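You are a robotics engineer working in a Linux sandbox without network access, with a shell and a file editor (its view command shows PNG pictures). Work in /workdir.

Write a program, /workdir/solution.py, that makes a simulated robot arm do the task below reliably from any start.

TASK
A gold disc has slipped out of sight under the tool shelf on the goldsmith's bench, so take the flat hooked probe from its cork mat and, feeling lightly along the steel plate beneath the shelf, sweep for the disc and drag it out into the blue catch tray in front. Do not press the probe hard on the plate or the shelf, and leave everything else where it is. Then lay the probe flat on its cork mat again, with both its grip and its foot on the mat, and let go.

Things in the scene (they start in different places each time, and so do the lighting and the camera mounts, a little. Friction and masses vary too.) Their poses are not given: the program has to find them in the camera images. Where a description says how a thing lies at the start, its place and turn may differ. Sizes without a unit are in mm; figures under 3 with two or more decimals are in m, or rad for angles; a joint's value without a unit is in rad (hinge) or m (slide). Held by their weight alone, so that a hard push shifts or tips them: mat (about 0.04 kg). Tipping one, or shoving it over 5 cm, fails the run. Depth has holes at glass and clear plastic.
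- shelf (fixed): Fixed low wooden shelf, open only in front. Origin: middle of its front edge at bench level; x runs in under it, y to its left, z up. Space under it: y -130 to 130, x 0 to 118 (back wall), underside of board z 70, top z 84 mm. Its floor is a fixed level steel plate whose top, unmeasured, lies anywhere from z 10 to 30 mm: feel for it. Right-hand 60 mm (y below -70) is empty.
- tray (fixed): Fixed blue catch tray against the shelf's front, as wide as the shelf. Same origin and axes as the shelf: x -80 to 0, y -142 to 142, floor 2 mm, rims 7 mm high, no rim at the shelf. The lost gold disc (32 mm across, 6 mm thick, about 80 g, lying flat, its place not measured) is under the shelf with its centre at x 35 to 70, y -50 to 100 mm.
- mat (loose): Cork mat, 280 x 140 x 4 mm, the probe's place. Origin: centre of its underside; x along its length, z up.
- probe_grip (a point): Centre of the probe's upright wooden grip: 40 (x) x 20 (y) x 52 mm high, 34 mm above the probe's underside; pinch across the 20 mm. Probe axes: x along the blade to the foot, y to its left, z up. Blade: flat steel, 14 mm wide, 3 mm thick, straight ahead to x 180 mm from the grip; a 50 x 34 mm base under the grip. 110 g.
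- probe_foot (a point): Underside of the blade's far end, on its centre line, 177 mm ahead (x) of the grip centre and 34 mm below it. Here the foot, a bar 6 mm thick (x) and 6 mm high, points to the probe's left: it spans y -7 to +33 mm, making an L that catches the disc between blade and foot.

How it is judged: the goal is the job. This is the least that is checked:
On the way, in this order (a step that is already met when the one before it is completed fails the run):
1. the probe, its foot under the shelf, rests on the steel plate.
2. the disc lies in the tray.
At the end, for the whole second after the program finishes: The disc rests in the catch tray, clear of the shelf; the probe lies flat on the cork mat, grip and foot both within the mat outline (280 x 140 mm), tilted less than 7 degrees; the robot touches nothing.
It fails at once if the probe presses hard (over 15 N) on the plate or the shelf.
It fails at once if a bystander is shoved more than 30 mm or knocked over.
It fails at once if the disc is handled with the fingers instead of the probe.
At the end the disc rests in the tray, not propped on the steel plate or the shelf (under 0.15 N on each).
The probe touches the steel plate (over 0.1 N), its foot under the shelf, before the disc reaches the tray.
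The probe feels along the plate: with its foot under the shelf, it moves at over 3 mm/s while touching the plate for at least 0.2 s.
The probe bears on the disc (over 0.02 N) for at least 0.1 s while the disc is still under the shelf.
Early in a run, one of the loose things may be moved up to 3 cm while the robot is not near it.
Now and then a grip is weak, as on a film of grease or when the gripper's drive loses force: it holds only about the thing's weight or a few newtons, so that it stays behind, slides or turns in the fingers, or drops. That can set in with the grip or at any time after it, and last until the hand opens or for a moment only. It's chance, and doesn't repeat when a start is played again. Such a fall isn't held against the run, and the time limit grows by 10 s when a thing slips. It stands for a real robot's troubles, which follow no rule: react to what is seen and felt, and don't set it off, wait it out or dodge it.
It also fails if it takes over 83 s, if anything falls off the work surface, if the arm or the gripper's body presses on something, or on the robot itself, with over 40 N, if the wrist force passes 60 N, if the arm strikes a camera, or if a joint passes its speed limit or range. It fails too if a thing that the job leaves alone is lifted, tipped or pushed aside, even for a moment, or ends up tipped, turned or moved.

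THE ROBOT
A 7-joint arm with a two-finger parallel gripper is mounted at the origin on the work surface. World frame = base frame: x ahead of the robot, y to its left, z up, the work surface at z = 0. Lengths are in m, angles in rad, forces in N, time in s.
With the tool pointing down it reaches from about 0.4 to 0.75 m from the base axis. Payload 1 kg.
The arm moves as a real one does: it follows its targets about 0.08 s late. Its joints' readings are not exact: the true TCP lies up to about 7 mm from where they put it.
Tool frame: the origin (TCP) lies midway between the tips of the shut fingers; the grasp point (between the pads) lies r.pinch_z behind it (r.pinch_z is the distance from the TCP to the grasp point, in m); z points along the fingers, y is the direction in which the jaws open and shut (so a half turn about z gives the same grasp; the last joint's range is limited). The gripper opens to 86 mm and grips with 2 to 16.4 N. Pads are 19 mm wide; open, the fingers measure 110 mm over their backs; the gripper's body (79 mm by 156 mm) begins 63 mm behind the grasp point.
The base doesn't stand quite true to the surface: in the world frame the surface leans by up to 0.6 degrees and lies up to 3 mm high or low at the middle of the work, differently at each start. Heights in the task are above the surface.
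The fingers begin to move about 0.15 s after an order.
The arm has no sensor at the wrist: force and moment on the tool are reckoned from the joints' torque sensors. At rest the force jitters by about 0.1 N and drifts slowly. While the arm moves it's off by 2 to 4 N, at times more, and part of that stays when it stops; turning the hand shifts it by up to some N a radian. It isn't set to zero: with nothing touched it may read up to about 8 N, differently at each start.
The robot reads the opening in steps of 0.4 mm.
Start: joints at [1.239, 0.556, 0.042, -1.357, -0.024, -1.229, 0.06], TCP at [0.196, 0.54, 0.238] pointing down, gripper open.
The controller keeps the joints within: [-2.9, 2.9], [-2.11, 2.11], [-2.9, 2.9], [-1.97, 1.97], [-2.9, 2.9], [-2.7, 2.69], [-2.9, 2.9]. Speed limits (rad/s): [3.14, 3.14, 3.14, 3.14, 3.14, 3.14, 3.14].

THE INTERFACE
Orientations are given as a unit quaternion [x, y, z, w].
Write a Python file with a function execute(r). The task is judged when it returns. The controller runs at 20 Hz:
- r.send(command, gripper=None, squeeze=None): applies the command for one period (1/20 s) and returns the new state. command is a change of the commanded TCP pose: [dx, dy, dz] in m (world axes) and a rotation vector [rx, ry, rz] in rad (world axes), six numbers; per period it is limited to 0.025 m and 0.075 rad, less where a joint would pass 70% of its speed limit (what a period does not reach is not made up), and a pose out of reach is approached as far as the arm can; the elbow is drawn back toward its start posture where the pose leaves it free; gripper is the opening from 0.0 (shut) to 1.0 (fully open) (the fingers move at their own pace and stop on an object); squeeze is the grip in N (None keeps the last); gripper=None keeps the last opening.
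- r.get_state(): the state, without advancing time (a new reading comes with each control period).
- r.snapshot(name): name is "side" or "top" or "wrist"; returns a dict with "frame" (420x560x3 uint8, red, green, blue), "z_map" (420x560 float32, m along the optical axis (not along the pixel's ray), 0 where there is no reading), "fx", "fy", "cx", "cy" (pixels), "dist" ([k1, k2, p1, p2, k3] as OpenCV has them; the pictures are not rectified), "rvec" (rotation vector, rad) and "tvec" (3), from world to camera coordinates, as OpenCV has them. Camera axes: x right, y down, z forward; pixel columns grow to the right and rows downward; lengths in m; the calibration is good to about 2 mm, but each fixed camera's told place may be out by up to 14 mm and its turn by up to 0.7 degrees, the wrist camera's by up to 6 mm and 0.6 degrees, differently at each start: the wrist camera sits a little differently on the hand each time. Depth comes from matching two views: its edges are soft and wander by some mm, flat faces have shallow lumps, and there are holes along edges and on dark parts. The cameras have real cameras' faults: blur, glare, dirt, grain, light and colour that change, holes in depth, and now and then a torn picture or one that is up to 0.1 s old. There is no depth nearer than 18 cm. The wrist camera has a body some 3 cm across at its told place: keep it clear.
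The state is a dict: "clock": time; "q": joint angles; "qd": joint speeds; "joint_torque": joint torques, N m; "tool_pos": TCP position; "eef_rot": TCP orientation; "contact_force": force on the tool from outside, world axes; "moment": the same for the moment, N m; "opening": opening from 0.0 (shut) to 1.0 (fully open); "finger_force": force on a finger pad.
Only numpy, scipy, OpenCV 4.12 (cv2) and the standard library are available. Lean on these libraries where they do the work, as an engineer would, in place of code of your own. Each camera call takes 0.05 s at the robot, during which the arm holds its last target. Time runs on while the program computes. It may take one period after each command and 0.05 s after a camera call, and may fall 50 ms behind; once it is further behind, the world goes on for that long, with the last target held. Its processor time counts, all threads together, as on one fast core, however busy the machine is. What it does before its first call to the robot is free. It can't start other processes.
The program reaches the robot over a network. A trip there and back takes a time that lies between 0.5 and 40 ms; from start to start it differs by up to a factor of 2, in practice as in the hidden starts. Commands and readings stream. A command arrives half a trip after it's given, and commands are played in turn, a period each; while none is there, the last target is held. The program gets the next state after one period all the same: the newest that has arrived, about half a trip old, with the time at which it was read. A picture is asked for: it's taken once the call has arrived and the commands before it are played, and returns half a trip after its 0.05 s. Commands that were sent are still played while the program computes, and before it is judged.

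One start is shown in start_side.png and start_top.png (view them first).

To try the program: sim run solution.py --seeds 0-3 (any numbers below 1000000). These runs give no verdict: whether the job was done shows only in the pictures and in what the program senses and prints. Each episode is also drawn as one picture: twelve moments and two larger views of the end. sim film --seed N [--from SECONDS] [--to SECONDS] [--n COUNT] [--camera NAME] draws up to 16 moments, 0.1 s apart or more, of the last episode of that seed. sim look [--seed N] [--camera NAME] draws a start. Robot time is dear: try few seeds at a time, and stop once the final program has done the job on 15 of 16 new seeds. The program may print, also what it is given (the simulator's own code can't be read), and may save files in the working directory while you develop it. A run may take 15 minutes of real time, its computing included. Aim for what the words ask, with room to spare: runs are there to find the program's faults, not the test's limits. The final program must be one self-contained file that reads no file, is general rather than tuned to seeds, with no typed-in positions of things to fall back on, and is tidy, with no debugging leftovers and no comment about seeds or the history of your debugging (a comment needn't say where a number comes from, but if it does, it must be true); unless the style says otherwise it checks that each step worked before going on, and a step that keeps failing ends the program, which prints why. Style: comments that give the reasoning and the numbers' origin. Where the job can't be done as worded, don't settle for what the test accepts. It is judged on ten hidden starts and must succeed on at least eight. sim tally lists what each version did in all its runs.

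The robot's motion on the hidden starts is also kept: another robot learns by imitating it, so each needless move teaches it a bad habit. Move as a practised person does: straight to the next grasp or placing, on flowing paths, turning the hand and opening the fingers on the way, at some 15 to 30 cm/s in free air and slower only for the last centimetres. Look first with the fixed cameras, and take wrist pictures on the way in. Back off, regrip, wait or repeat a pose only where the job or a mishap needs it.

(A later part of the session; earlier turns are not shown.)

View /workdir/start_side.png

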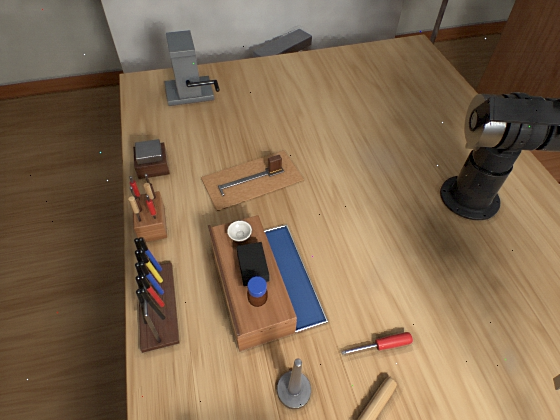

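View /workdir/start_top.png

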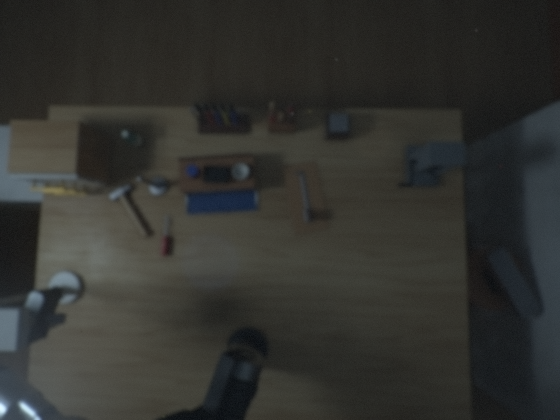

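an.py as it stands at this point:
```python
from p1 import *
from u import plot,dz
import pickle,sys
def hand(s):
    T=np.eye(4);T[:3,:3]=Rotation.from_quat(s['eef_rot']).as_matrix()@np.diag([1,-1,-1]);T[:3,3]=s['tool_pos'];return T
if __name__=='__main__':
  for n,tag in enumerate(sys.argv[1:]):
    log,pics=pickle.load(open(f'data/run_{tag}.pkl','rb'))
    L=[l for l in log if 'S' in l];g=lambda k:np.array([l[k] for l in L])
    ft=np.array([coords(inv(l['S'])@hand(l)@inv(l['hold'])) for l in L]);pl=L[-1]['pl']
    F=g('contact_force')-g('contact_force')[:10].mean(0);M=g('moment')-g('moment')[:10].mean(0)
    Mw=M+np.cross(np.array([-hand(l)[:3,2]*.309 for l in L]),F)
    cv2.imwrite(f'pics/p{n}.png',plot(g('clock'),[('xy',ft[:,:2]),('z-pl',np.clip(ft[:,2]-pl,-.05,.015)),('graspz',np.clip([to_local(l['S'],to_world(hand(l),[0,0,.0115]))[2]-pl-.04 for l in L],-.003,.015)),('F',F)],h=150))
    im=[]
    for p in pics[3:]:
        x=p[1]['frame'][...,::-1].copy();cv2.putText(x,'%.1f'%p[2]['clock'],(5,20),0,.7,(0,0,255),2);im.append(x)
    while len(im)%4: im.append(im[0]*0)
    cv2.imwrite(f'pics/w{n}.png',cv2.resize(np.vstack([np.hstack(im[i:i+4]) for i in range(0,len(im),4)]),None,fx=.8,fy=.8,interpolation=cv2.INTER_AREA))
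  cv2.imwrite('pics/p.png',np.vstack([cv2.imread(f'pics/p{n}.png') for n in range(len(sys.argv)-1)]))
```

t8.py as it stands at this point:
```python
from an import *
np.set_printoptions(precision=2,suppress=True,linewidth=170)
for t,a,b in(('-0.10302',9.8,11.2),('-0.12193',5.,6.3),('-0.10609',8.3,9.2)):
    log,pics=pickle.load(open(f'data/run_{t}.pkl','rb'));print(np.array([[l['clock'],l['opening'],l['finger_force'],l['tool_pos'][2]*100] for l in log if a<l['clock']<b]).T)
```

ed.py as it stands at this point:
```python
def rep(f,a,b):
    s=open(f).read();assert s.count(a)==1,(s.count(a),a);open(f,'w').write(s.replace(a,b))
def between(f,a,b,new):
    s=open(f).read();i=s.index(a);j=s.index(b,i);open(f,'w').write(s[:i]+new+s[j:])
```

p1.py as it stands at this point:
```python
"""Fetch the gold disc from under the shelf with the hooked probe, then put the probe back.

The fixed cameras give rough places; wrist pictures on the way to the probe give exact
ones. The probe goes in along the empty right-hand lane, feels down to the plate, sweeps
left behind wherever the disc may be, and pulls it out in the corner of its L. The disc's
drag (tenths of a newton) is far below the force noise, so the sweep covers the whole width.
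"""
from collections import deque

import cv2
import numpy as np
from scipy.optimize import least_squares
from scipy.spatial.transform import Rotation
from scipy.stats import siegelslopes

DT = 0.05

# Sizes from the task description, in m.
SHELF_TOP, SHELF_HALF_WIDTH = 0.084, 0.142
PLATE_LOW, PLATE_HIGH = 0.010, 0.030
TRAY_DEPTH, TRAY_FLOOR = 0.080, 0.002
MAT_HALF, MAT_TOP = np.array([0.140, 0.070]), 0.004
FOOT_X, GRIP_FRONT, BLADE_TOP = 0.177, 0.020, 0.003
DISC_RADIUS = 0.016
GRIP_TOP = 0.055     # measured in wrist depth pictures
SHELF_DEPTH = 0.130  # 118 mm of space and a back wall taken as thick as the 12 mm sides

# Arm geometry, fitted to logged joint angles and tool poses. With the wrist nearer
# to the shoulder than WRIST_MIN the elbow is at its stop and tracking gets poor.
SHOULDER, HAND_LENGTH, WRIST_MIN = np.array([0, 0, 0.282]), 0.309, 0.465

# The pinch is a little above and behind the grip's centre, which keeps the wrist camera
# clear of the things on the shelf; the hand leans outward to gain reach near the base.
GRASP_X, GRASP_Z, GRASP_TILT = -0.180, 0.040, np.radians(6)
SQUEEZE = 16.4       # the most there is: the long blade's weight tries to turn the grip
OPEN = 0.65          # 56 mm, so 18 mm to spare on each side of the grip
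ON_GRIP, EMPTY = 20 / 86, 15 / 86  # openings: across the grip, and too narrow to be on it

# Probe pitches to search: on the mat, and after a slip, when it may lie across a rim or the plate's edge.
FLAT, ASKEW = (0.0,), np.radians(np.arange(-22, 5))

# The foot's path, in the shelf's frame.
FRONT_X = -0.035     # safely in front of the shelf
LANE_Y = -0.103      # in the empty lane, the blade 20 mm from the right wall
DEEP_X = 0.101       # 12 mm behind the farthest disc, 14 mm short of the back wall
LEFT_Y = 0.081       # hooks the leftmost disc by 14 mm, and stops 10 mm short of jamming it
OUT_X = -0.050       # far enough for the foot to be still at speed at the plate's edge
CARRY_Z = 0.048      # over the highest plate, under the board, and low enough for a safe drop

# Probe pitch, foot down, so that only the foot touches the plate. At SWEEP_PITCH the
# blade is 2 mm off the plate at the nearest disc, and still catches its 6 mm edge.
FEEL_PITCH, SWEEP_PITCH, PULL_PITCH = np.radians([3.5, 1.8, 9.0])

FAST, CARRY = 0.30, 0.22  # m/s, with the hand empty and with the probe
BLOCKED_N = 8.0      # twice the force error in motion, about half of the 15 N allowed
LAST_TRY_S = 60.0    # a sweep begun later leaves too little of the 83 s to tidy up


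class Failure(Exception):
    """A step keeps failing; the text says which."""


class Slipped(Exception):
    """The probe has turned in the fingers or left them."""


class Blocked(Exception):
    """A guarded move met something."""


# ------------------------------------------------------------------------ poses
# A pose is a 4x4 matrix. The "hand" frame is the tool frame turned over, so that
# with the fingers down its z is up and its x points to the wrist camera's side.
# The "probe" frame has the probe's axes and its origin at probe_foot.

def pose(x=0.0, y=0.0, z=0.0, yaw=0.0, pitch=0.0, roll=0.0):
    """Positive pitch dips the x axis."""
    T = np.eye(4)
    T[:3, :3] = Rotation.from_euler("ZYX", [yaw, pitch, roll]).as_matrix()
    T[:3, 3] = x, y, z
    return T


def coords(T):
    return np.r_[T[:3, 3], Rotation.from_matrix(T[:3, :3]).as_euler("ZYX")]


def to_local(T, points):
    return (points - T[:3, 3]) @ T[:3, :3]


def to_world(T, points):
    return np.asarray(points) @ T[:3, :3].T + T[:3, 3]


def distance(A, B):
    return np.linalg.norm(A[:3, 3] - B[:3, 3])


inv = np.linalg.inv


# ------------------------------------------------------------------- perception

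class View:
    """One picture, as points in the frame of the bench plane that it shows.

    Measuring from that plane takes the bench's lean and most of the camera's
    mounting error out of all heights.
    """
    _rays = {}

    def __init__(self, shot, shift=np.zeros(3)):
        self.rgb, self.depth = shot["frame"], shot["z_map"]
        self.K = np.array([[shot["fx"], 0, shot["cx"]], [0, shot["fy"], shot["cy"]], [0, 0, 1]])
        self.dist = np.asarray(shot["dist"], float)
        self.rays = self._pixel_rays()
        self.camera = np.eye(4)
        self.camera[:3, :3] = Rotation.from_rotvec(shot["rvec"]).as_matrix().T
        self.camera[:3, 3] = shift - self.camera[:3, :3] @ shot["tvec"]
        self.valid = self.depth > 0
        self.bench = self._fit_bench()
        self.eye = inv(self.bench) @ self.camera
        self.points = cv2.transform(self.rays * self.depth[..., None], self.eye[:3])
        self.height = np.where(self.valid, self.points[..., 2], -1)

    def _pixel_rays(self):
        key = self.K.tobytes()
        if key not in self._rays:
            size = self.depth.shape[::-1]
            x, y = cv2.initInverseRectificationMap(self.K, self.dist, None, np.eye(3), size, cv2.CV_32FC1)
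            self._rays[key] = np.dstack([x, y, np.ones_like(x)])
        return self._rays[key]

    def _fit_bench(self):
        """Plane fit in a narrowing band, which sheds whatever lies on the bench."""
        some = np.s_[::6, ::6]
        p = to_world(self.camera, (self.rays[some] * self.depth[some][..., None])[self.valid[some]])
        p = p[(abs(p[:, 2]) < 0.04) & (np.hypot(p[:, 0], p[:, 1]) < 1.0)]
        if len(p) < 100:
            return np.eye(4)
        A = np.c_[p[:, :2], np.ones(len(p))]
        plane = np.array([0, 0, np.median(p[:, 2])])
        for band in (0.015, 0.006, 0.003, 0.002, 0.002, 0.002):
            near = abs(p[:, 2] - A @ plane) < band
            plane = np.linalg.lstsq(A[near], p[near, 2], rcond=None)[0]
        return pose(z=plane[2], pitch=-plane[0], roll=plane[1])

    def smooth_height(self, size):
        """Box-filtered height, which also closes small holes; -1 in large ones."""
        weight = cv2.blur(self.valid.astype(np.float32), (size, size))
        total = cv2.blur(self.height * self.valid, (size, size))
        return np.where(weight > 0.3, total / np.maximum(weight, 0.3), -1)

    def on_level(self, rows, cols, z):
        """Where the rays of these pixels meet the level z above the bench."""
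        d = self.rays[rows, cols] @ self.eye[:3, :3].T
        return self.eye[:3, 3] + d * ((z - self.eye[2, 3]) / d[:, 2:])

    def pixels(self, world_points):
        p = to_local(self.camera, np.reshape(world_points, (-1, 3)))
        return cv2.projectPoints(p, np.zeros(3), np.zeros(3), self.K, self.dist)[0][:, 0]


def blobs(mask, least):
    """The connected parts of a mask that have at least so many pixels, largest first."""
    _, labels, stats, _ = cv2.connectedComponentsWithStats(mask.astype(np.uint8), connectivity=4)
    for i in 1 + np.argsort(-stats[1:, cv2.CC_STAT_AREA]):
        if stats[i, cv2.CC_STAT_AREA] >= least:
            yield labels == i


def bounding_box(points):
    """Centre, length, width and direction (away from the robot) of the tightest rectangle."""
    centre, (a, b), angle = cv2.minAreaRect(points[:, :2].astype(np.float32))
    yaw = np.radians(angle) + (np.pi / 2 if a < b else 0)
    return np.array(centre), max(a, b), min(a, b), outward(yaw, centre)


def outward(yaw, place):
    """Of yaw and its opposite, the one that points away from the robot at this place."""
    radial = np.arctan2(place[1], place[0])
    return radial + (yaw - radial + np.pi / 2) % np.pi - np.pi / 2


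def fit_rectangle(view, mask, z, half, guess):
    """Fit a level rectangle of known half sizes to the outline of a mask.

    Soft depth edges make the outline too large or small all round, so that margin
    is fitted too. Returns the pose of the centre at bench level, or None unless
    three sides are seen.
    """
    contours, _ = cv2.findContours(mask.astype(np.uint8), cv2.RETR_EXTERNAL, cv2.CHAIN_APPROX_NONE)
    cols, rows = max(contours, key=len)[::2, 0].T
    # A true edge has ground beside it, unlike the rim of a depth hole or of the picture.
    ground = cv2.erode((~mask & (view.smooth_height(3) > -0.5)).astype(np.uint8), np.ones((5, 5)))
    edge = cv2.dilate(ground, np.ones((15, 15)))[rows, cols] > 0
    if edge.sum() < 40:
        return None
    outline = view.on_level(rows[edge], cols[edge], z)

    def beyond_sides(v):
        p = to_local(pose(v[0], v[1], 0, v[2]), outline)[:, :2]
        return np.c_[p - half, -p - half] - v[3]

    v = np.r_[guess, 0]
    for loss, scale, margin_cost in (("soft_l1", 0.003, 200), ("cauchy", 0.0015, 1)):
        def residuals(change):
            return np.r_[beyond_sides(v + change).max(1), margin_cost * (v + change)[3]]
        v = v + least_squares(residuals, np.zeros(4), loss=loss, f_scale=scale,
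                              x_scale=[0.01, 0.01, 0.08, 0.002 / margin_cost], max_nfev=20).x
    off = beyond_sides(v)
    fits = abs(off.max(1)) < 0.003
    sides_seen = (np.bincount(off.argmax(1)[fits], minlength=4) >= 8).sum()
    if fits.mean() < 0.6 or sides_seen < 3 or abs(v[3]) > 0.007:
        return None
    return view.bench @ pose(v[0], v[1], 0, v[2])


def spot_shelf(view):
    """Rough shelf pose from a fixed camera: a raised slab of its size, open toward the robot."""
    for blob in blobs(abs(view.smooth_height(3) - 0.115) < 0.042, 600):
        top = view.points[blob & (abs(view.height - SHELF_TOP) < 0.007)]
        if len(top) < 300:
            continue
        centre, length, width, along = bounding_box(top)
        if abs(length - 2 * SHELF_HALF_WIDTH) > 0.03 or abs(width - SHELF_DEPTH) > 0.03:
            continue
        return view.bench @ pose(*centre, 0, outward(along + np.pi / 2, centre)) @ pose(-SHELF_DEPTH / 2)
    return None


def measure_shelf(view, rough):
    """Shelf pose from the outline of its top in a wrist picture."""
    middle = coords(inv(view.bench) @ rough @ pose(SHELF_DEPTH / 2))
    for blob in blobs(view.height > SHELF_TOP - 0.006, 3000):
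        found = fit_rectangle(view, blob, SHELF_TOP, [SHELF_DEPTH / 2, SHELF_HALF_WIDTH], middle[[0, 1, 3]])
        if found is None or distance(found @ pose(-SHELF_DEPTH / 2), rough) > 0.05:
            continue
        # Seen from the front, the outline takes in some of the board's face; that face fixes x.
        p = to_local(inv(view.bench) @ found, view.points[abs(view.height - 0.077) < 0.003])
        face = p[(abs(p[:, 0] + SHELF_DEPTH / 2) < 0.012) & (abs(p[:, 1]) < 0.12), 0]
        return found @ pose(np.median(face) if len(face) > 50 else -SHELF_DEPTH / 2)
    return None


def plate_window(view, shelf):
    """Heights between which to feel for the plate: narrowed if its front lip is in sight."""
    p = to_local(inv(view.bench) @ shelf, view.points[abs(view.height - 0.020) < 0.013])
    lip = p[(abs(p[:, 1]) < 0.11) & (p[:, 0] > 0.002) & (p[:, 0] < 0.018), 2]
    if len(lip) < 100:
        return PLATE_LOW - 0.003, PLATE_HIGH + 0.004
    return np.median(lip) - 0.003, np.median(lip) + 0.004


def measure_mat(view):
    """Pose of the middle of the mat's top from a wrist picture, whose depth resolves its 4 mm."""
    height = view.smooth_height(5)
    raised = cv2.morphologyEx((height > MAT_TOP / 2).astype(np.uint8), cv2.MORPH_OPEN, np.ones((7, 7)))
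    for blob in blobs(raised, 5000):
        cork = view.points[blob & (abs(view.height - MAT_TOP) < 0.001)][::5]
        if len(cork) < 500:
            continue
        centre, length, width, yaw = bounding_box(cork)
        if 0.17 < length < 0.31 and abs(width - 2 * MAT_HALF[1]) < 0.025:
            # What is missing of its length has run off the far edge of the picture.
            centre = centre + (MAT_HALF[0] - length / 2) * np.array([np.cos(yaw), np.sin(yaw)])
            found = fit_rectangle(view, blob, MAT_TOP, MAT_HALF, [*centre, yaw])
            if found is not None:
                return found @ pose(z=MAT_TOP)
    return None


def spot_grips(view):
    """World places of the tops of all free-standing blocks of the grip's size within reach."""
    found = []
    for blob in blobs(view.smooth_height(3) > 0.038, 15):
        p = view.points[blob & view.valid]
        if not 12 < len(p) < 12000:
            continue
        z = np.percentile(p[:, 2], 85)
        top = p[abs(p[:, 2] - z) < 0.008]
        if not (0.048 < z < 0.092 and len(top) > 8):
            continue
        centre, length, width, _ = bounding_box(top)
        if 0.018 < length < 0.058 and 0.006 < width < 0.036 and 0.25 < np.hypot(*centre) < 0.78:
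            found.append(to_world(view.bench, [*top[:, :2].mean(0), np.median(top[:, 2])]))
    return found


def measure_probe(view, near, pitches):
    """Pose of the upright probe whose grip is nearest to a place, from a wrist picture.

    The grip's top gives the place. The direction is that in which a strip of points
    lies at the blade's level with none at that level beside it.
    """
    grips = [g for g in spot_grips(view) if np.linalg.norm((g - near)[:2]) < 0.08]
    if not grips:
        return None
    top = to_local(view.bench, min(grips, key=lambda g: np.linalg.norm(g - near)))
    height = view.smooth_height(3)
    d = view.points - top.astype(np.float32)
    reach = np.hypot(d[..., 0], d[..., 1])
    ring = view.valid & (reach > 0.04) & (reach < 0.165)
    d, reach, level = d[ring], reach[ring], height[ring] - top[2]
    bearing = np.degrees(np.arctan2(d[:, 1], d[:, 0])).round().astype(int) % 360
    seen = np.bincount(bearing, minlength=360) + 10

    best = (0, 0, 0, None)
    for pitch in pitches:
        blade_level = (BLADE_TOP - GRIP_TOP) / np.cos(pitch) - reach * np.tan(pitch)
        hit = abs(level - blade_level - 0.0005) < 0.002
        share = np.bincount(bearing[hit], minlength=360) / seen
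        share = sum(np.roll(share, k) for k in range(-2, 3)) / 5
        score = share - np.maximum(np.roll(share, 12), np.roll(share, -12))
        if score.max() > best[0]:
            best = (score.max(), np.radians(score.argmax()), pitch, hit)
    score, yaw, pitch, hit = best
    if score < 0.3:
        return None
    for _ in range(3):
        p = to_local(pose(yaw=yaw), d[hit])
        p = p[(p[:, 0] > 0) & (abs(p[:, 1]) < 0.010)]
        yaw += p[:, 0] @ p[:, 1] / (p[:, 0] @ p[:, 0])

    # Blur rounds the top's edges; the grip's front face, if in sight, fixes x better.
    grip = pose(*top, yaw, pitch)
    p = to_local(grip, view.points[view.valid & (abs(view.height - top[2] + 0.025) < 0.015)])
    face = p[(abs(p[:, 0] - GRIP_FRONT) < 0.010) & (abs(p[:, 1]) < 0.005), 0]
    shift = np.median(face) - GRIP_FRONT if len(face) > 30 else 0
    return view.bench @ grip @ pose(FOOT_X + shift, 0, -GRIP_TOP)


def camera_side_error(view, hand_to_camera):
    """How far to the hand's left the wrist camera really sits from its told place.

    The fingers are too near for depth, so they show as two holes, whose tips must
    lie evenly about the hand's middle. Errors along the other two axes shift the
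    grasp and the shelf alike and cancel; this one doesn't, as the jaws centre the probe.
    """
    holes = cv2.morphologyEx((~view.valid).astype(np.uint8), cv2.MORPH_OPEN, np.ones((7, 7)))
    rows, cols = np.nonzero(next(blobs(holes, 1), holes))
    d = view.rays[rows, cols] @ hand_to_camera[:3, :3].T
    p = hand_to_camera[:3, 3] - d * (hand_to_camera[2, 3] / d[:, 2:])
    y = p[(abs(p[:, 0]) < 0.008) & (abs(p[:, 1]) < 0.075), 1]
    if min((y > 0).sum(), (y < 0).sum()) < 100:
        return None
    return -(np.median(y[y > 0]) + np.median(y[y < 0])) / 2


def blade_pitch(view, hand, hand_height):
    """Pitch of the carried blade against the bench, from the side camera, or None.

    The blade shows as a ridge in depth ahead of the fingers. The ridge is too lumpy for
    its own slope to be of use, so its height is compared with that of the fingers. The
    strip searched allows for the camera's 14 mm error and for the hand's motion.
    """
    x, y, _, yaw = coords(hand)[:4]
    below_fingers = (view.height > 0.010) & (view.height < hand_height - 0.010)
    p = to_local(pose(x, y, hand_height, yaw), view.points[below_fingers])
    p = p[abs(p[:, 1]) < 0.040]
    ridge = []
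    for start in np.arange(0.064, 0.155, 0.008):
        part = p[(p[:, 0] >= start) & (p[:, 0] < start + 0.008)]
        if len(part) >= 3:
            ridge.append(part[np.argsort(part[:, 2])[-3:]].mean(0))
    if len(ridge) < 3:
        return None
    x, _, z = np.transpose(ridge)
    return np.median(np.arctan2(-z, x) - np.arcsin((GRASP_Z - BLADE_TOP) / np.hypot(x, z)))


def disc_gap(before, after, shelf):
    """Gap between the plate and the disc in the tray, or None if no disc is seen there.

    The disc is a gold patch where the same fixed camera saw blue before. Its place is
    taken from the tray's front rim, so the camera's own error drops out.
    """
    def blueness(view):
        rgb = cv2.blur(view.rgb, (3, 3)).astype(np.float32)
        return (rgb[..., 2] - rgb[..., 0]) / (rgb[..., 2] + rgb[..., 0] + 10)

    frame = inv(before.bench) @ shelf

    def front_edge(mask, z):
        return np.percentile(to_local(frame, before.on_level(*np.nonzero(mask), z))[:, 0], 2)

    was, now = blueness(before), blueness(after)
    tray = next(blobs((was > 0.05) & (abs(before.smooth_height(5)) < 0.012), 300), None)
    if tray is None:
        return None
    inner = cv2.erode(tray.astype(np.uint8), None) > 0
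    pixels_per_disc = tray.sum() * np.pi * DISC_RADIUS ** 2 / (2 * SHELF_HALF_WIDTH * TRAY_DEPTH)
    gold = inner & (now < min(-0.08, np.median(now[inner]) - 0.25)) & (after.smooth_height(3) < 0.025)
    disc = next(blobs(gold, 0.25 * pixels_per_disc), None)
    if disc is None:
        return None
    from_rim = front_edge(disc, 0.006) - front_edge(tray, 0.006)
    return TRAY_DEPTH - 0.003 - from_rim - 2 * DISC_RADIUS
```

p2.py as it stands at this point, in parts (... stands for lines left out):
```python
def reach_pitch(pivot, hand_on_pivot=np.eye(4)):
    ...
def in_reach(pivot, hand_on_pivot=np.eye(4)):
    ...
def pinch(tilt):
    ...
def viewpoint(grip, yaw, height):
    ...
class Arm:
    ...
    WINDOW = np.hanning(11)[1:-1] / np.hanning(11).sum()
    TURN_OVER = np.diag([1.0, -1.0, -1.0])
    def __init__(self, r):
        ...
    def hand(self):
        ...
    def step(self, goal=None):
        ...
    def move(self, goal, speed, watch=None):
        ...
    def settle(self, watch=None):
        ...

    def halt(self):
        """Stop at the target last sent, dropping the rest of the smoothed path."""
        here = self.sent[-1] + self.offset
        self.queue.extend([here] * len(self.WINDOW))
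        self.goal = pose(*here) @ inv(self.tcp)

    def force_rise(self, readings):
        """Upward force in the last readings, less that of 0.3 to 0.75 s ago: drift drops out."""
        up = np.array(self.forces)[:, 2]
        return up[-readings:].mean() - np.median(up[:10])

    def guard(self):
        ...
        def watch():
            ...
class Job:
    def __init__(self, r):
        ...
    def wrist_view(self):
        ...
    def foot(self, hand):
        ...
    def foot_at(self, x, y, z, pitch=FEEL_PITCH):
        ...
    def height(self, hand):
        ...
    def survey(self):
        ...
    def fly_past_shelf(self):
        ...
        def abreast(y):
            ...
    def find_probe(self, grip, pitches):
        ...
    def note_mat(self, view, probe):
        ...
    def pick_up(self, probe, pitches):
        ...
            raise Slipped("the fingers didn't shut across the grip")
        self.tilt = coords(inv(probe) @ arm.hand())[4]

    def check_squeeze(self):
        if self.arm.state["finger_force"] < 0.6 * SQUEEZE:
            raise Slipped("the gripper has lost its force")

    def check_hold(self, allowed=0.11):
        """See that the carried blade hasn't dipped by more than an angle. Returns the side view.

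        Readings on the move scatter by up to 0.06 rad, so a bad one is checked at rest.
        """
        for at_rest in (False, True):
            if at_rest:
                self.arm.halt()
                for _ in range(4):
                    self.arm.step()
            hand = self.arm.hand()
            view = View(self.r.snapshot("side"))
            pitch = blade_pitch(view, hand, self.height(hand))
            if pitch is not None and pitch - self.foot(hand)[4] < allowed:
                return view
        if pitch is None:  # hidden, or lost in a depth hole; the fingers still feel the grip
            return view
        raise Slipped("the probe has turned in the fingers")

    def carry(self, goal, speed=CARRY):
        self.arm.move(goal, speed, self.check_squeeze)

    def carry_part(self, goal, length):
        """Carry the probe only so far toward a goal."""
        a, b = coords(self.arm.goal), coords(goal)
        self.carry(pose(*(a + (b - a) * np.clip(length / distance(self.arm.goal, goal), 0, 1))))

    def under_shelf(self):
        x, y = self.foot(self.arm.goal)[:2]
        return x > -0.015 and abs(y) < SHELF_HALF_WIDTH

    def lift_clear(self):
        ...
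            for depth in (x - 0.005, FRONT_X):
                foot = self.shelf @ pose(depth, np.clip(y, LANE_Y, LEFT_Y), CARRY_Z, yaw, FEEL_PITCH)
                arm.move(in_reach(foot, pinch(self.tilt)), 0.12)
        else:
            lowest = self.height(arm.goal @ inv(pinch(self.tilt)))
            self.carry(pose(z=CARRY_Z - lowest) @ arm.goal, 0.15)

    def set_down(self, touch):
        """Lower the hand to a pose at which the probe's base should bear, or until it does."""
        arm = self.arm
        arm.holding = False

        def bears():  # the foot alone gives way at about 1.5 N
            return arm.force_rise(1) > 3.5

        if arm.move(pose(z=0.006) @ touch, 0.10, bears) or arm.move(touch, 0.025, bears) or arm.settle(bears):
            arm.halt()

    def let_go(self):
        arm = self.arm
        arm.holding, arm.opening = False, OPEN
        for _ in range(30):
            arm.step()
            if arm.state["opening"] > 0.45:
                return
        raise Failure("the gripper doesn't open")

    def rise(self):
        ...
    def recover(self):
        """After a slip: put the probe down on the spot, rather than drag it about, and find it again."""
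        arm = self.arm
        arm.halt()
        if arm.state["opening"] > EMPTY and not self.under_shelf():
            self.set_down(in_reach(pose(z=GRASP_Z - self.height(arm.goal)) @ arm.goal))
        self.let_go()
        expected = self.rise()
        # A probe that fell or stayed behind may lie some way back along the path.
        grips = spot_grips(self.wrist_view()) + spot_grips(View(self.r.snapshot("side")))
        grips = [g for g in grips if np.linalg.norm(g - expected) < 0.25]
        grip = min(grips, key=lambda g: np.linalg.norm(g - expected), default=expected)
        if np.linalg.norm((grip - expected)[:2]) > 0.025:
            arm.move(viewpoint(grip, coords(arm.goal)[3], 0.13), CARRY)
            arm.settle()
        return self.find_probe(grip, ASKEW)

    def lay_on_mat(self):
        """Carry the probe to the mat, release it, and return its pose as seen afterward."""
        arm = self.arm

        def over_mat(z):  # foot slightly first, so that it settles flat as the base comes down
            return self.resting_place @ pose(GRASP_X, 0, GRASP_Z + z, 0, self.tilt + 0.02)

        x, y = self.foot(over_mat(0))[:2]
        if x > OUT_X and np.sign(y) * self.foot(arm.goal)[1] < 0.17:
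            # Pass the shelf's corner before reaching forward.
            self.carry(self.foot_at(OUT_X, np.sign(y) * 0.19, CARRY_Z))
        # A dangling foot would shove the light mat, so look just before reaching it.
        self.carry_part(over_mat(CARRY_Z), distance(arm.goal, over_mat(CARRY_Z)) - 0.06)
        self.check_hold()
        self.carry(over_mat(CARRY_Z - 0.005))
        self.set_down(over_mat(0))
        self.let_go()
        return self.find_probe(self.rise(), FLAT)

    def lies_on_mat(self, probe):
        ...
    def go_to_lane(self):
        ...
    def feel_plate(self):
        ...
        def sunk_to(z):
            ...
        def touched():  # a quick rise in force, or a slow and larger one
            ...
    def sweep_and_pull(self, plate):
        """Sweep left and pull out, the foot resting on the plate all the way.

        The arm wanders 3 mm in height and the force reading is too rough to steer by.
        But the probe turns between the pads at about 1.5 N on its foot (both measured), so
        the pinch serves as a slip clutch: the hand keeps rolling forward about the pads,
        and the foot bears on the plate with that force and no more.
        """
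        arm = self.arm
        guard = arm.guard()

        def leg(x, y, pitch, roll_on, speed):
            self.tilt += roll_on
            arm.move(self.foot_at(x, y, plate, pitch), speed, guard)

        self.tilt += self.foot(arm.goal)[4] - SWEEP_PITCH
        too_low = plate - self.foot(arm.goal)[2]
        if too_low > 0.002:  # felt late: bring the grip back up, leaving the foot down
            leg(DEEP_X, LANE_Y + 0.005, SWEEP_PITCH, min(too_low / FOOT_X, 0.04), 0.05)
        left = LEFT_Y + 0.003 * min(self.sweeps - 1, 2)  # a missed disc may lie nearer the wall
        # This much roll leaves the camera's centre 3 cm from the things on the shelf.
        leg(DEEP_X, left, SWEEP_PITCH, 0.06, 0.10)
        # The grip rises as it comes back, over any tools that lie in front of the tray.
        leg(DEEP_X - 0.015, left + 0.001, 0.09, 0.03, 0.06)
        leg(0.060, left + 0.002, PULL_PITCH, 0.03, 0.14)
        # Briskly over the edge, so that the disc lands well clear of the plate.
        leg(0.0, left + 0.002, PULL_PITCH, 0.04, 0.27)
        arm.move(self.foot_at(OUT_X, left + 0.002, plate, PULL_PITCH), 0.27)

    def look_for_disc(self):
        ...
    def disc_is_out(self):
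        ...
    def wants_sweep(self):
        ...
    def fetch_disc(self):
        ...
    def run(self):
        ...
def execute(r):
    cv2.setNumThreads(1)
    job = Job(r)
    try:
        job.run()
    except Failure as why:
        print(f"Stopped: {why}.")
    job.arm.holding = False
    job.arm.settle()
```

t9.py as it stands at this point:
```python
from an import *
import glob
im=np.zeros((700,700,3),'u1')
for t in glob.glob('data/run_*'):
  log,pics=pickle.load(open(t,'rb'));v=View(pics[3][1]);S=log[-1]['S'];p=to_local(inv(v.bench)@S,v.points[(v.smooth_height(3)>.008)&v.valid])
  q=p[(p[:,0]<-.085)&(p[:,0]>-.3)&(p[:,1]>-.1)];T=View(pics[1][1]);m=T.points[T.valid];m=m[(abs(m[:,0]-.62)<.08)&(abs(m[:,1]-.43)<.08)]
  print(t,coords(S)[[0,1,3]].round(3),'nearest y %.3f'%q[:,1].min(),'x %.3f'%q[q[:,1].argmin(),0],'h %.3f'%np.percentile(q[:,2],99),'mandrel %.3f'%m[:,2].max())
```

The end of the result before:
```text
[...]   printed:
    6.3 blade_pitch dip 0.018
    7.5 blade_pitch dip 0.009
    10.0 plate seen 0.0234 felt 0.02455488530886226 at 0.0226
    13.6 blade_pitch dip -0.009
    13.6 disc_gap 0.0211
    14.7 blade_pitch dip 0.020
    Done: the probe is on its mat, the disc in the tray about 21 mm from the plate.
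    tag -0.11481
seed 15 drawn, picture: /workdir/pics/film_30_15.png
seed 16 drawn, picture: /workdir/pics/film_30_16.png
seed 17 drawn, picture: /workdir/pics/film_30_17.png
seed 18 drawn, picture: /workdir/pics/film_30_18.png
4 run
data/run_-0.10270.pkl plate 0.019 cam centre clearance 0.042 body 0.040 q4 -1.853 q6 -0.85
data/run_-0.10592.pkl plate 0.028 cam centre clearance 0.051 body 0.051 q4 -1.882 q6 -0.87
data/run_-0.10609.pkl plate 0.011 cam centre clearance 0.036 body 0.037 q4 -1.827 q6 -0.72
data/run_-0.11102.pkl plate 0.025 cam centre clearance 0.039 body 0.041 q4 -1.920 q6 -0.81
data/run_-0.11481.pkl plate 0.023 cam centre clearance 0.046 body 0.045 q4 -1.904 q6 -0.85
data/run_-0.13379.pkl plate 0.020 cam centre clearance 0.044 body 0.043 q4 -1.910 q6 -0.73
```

```bash
cd /workdir; python3 an.py -0.11102 -0.13379; cat > t8.py <<'E'
from an import *
log,pics=pickle.load(open(f'data/run_-0.11102.pkl','rb'));g=lambda k:np.array([l[k] for l in log]);t=g('clock')
v=np.gradient(g('tool_pos'),t,axis=0)
cv2.imwrite('pics/a.png',plot(t,[('ff',g('finger_force')),('z',g('tool_pos')[:,2].clip(0,.12)),('v',v),('F',g('contact_force'))]))
E
python3 t8.py
```

View /workdir/pics/a.png

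View /workdir/pics/w0.png

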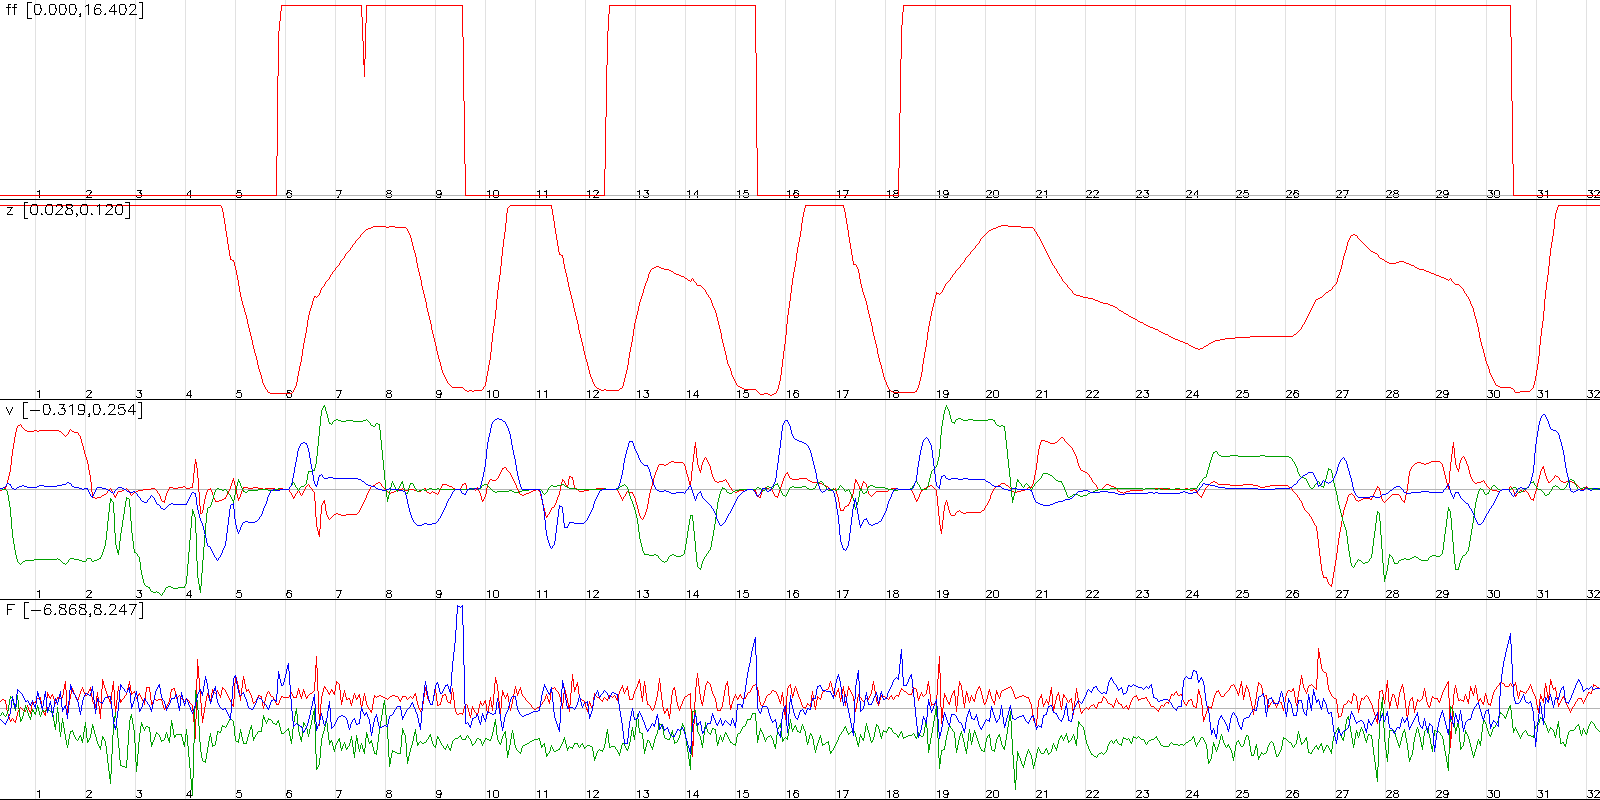

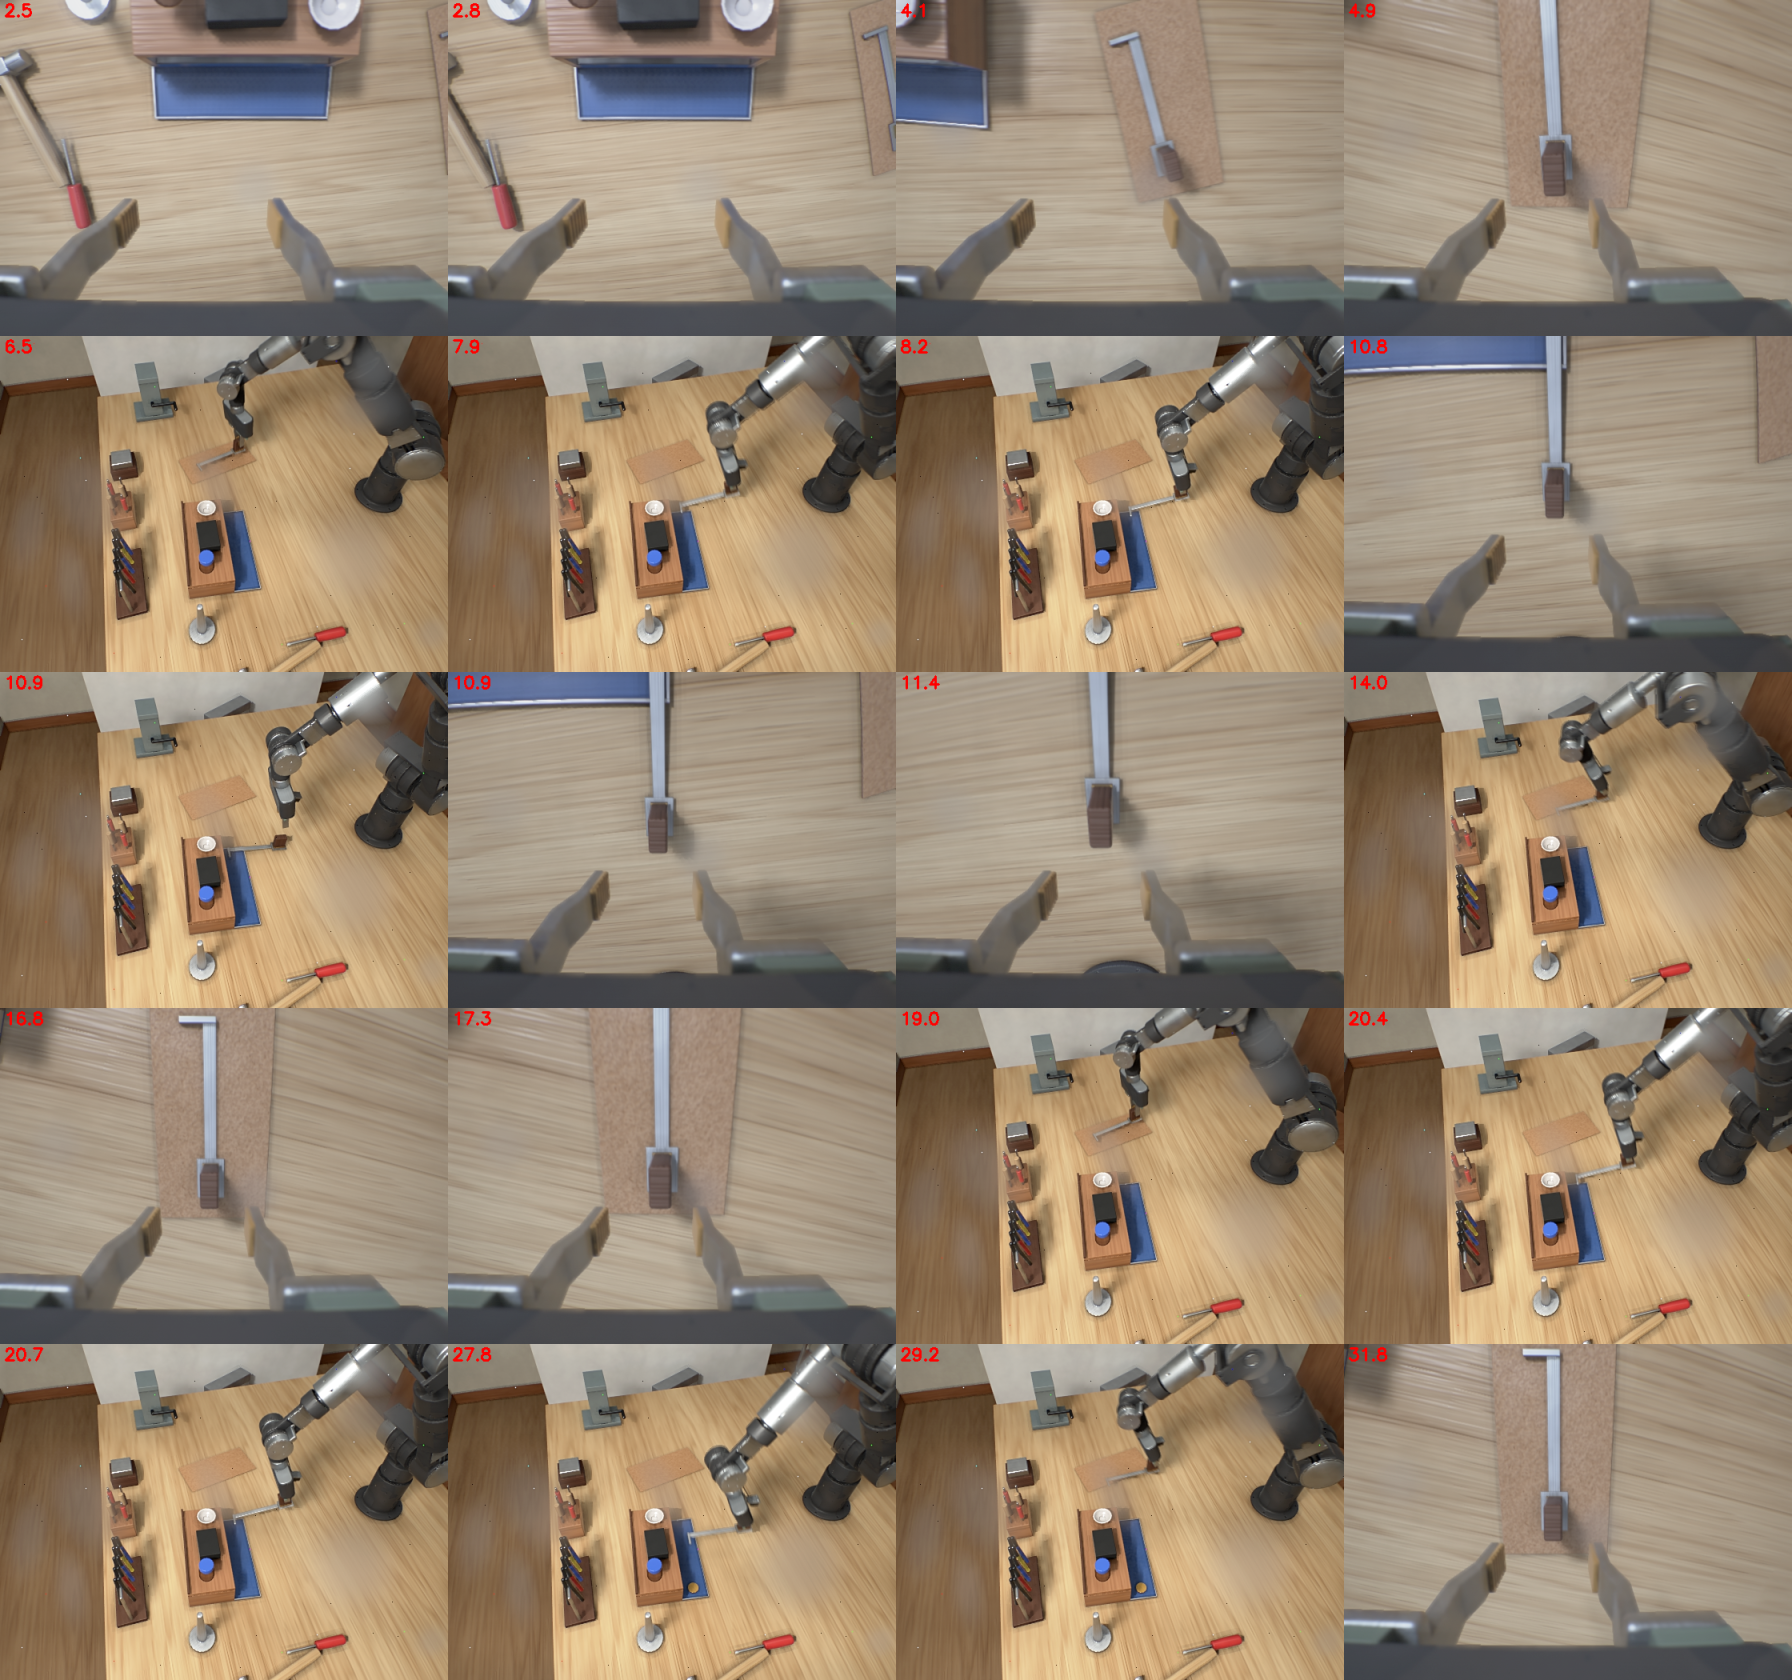

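```bash
cd /workdir; python3 - <<'E'
from ed import *
rep('p1.py','''    ring = view.valid & (reach > 0.04) & (reach < 0.165)
''','''    # The blade runs along the grip, away from the robot; the shelf may hide part of it.
    axis = bounding_box(view.points[view.valid & (reach < 0.03) & (abs(d[..., 2]) < 0.008)])[3]
    bearings = np.radians(np.arange(360))
    possible = (abs(np.sin(bearings - axis)) < 0.4) & (np.cos(bearings) > 0.3)
    ring = view.valid & (reach > 0.033) & (reach < 0.165) & (height < SHELF_TOP - 0.02)
''')
rep('p1.py',"score = share - np.maximum(np.roll(share, 12), np.roll(share, -12))","score = possible * (share - np.maximum(np.roll(share, 14), np.roll(share, -14)))")
between('p2.py',"    def check_hold","    def carry(",'''    def check_hold(self, allowed=0.11):
        """See that the carried blade hasn't dipped by more than an angle. Returns the side view.

        Readings on the move scatter by up to 0.06 rad, so a bad one is checked at rest.
        A grip that is still weak lets the foot sink to the bench, some 0.25 rad; after a
        much smaller dip it evidently holds again, and the hand just turns to make up for it.
        """
        for at_rest in (False, True):
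            if at_rest:
                self.arm.halt()
                for _ in range(4):
                    self.arm.step()
            hand = self.arm.hand()
            view = View(self.r.snapshot("side"))
            pitch = blade_pitch(view, hand, self.height(hand))
            dip = None if pitch is None else pitch - self.foot(hand)[4]
            if dip is not None and dip < allowed and not at_rest:
                return view
        if dip is not None:  # else it is hidden or in a depth hole, but the fingers still feel it
            if dip > 0.15 or self.tilt - dip < -0.06:
                raise Slipped("the probe has turned in the fingers")
            foot = self.arm.goal @ inv(pinch(self.tilt))
            self.tilt -= dip
            self.carry(in_reach(foot, pinch(self.tilt)))
        return view

''')
rep('p2.py','''        if too_low > 0.002:  # felt late: bring the grip back up, leaving the foot down
            leg(DEEP_X, LANE_Y + 0.005, SWEEP_PITCH, min(too_low / FOOT_X, 0.04), 0.05)''','''        if abs(too_low) > 0.003:  # bring the grip to its height first, leaving the foot down
            leg(DEEP_X, LANE_Y + 0.010, SWEEP_PITCH, np.clip(too_low / FOOT_X, 0, 0.04), 0.05)''')
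between('p2.py',"    def set_down","    def let_go",'''    def set_down(self, touch, speed):
        """Lower the hand to a pose at which the probe's base should bear, or until it does."""
        arm = self.arm
        arm.holding = False

        def stop():  # the foot alone gives way at about 1.5 N; empty fingers would land on the grip
            return arm.force_rise(1) > 3.5 or not arm.feels_probe()

        if stop() or arm.move(pose(z=0.006) @ touch, speed, stop) or arm.move(touch, 0.025, stop) or arm.settle(stop):
            arm.halt()

'''.replace("if stop() or ","if "))
rep('p2.py',"    def force_rise",'''    def feels_probe(self):
        return self.state["opening"] > EMPTY and self.state["finger_force"] > 0.2

    def force_rise''')
rep('p2.py','''        if arm.state["opening"] > EMPTY and not self.under_shelf():
            self.set_down(in_reach(pose(z=GRASP_Z - self.height(arm.goal)) @ arm.goal))''','''        arm.holding = False
        for _ in range(4):  # the jolt of stopping would read as a touch
            arm.step()
        if arm.feels_probe() and not self.under_shelf():  # slowly, as it may have slid down
            self.set_down(in_reach(pose(z=GRASP_Z - self.height(arm.goal)) @ arm.goal), 0.05)''')
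rep('p2.py',"self.set_down(over_mat(0))","self.set_down(over_mat(0), 0.10)")
E
cat > t10.py <<'E'
from an import *
import glob
np.set_printoptions(precision=3,suppress=True,linewidth=170)
for t in glob.glob('data/run_*'):
  log,pics=pickle.load(open(t,'rb'));print(t)
  for p in pics[5:]:
    if p[0]!='wrist':continue
    v=View(p[1]);g=spot_grips(v)
    if g:
        o=[measure_probe(v,g[0],k) for k in(FLAT,ASKEW)];print('  %.1f'%p[2]['clock'],len(g),[None if x is None else coords(x) for x in o])
E
python3 t10.py
```

```text
data/run_-0.10592.pkl
  4.5 1 [array([ 0.59 , -0.4  ,  0.006, -0.134,  0.014,  0.001]), array([ 0.59 , -0.4  ,  0.006, -0.134,  0.014,  0.001])]
  5.2 1 [array([ 0.592, -0.4  ,  0.007, -0.125,  0.014,  0.001]), array([ 0.592, -0.4  ,  0.007, -0.125,  0.014,  0.001])]
  18.8 1 [array([ 0.574, -0.382,  0.007, -0.12 ,  0.014,  0.002]), array([ 0.574, -0.382,  0.007, -0.12 ,  0.014,  0.002])]
data/run_-0.11481.pkl
  4.0 1 [array([ 0.629, -0.284,  0.006, -0.011,  0.003,  0.009]), array([ 0.629, -0.284,  0.006, -0.011,  0.003,  0.009])]
  4.7 1 [array([ 0.631, -0.284,  0.007,  0.   ,  0.002,  0.009]), array([ 0.631, -0.284,  0.007,  0.   ,  0.002,  0.009])]
  17.5 1 [array([ 0.629, -0.274,  0.007,  0.057,  0.002,  0.01 ]), array([ 0.629, -0.274,  0.007,  0.057,  0.002,  0.01 ])]
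data/run_-0.10609.pkl
  4.3 1 [array([ 0.597, -0.407, -0.002, -0.214,  0.007, -0.004]), array([ 0.597, -0.407, -0.002, -0.214,  0.007, -0.004])]
  5.1 1 [array([ 0.598, -0.406, -0.002, -0.202,  0.008, -0.003]), array([ 0.598, -0.406, -0.002, -0.202,  0.008, -0.003])]
  9.1 1 [array([ 0.584, -0.285, -0.007, -0.351,  0.006, -0.005]), array([ 0.584, -0.285, -0.007, -0.351,  0.006, -0.005])]
  9.9 1 [array([ 0.583, -0.286, -0.006, -0.358,  0.006, -0.006]), array([ 0.583, -0.286, -0.006, -0.358,  0.006, -0.006])]
  10.6 1 [array([ 0.584, -0.284, -0.006, -0.352,  0.008, -0.007]), array([ 0.584, -0.284, -0.006, -0.352,  0.008, -0.007])]
  22.3 1 [array([ 0.588, -0.42 , -0.003, -0.244,  0.008, -0.003]), array([ 0.588, -0.42 , -0.003, -0.244,  0.008, -0.003])]
data/run_-0.13379.pkl
  4.4 1 [array([ 0.537, -0.321,  0.   , -0.197,  0.006,  0.008]), array([ 0.537, -0.321,  0.   , -0.197,  0.006,  0.008])]
  5.2 1 [array([ 0.538, -0.32 ,  0.002, -0.187,  0.004,  0.009]), array([ 0.538, -0.32 ,  0.002, -0.187,  0.004,  0.009])]
  15.6 1 [None, array([ 0.688,  0.277,  0.028, -0.103, -0.154, -0.007])]
  16.7 1 [None, array([ 0.687,  0.28 ,  0.028, -0.094, -0.154, -0.006])]
  19.9 2 [None, array([ 0.694,  0.274,  0.028, -0.127, -0.15 , -0.016])]
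  22.4 2 [None, array([ 0.695,  0.269,  0.04 , -0.179, -0.287, -0.011])]
data/run_-0.10270.pkl
  4.2 1 [array([ 0.534, -0.419,  0.002, -0.186,  0.008,  0.013]), array([ 0.534, -0.419,  0.002, -0.186,  0.008,  0.013])]
  5.0 1 [array([ 0.537, -0.42 ,  0.003, -0.174,  0.008,  0.013]), array([ 0.537, -0.42 ,  0.003, -0.174,  0.008,  0.013])]
  17.1 1 [array([ 0.535, -0.413,  0.003, -0.181,  0.008,  0.013]), array([ 0.535, -0.413,  0.003, -0.181,  0.008,  0.013])]
data/run_-0.11102.pkl
  4.1 1 [array([ 0.597, -0.251, -0.001,  0.264,  0.012,  0.024]), array([ 0.597, -0.251, -0.001,  0.264,  0.012,  0.024])]
  4.9 1 [array([ 0.599, -0.252, -0.   ,  0.278,  0.013,  0.022]), array([ 0.599, -0.252, -0.   ,  0.278,  0.013,  0.022])]
  10.8 1 [None, array([ 0.535, -0.032,  0.005, -0.118, -0.014,  0.012])]
  10.9 1 [None, array([ 0.534, -0.032,  0.008, -0.117, -0.031,  0.012])]
  11.4 1 [None, array([ 0.536, -0.032,  0.008, -0.111, -0.031,  0.011])]
  16.8 1 [array([ 0.597, -0.274, -0.001,  0.227,  0.013,  0.023]), array([ 0.597, -0.274, -0.001,  0.227,  0.013,  0.023])]
  17.3 1 [array([ 0.597, -0.275, -0.001,  0.224,  0.014,  0.022]), array([ 0.597, -0.275, -0.001,  0.224,  0.014,  0.022])]
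  31.8 1 [array([ 0.602, -0.275, -0.001,  0.218,  0.013,  0.022]), array([ 0.602, -0.275, -0.001,  0.218,  0.013,  0.022])]
```

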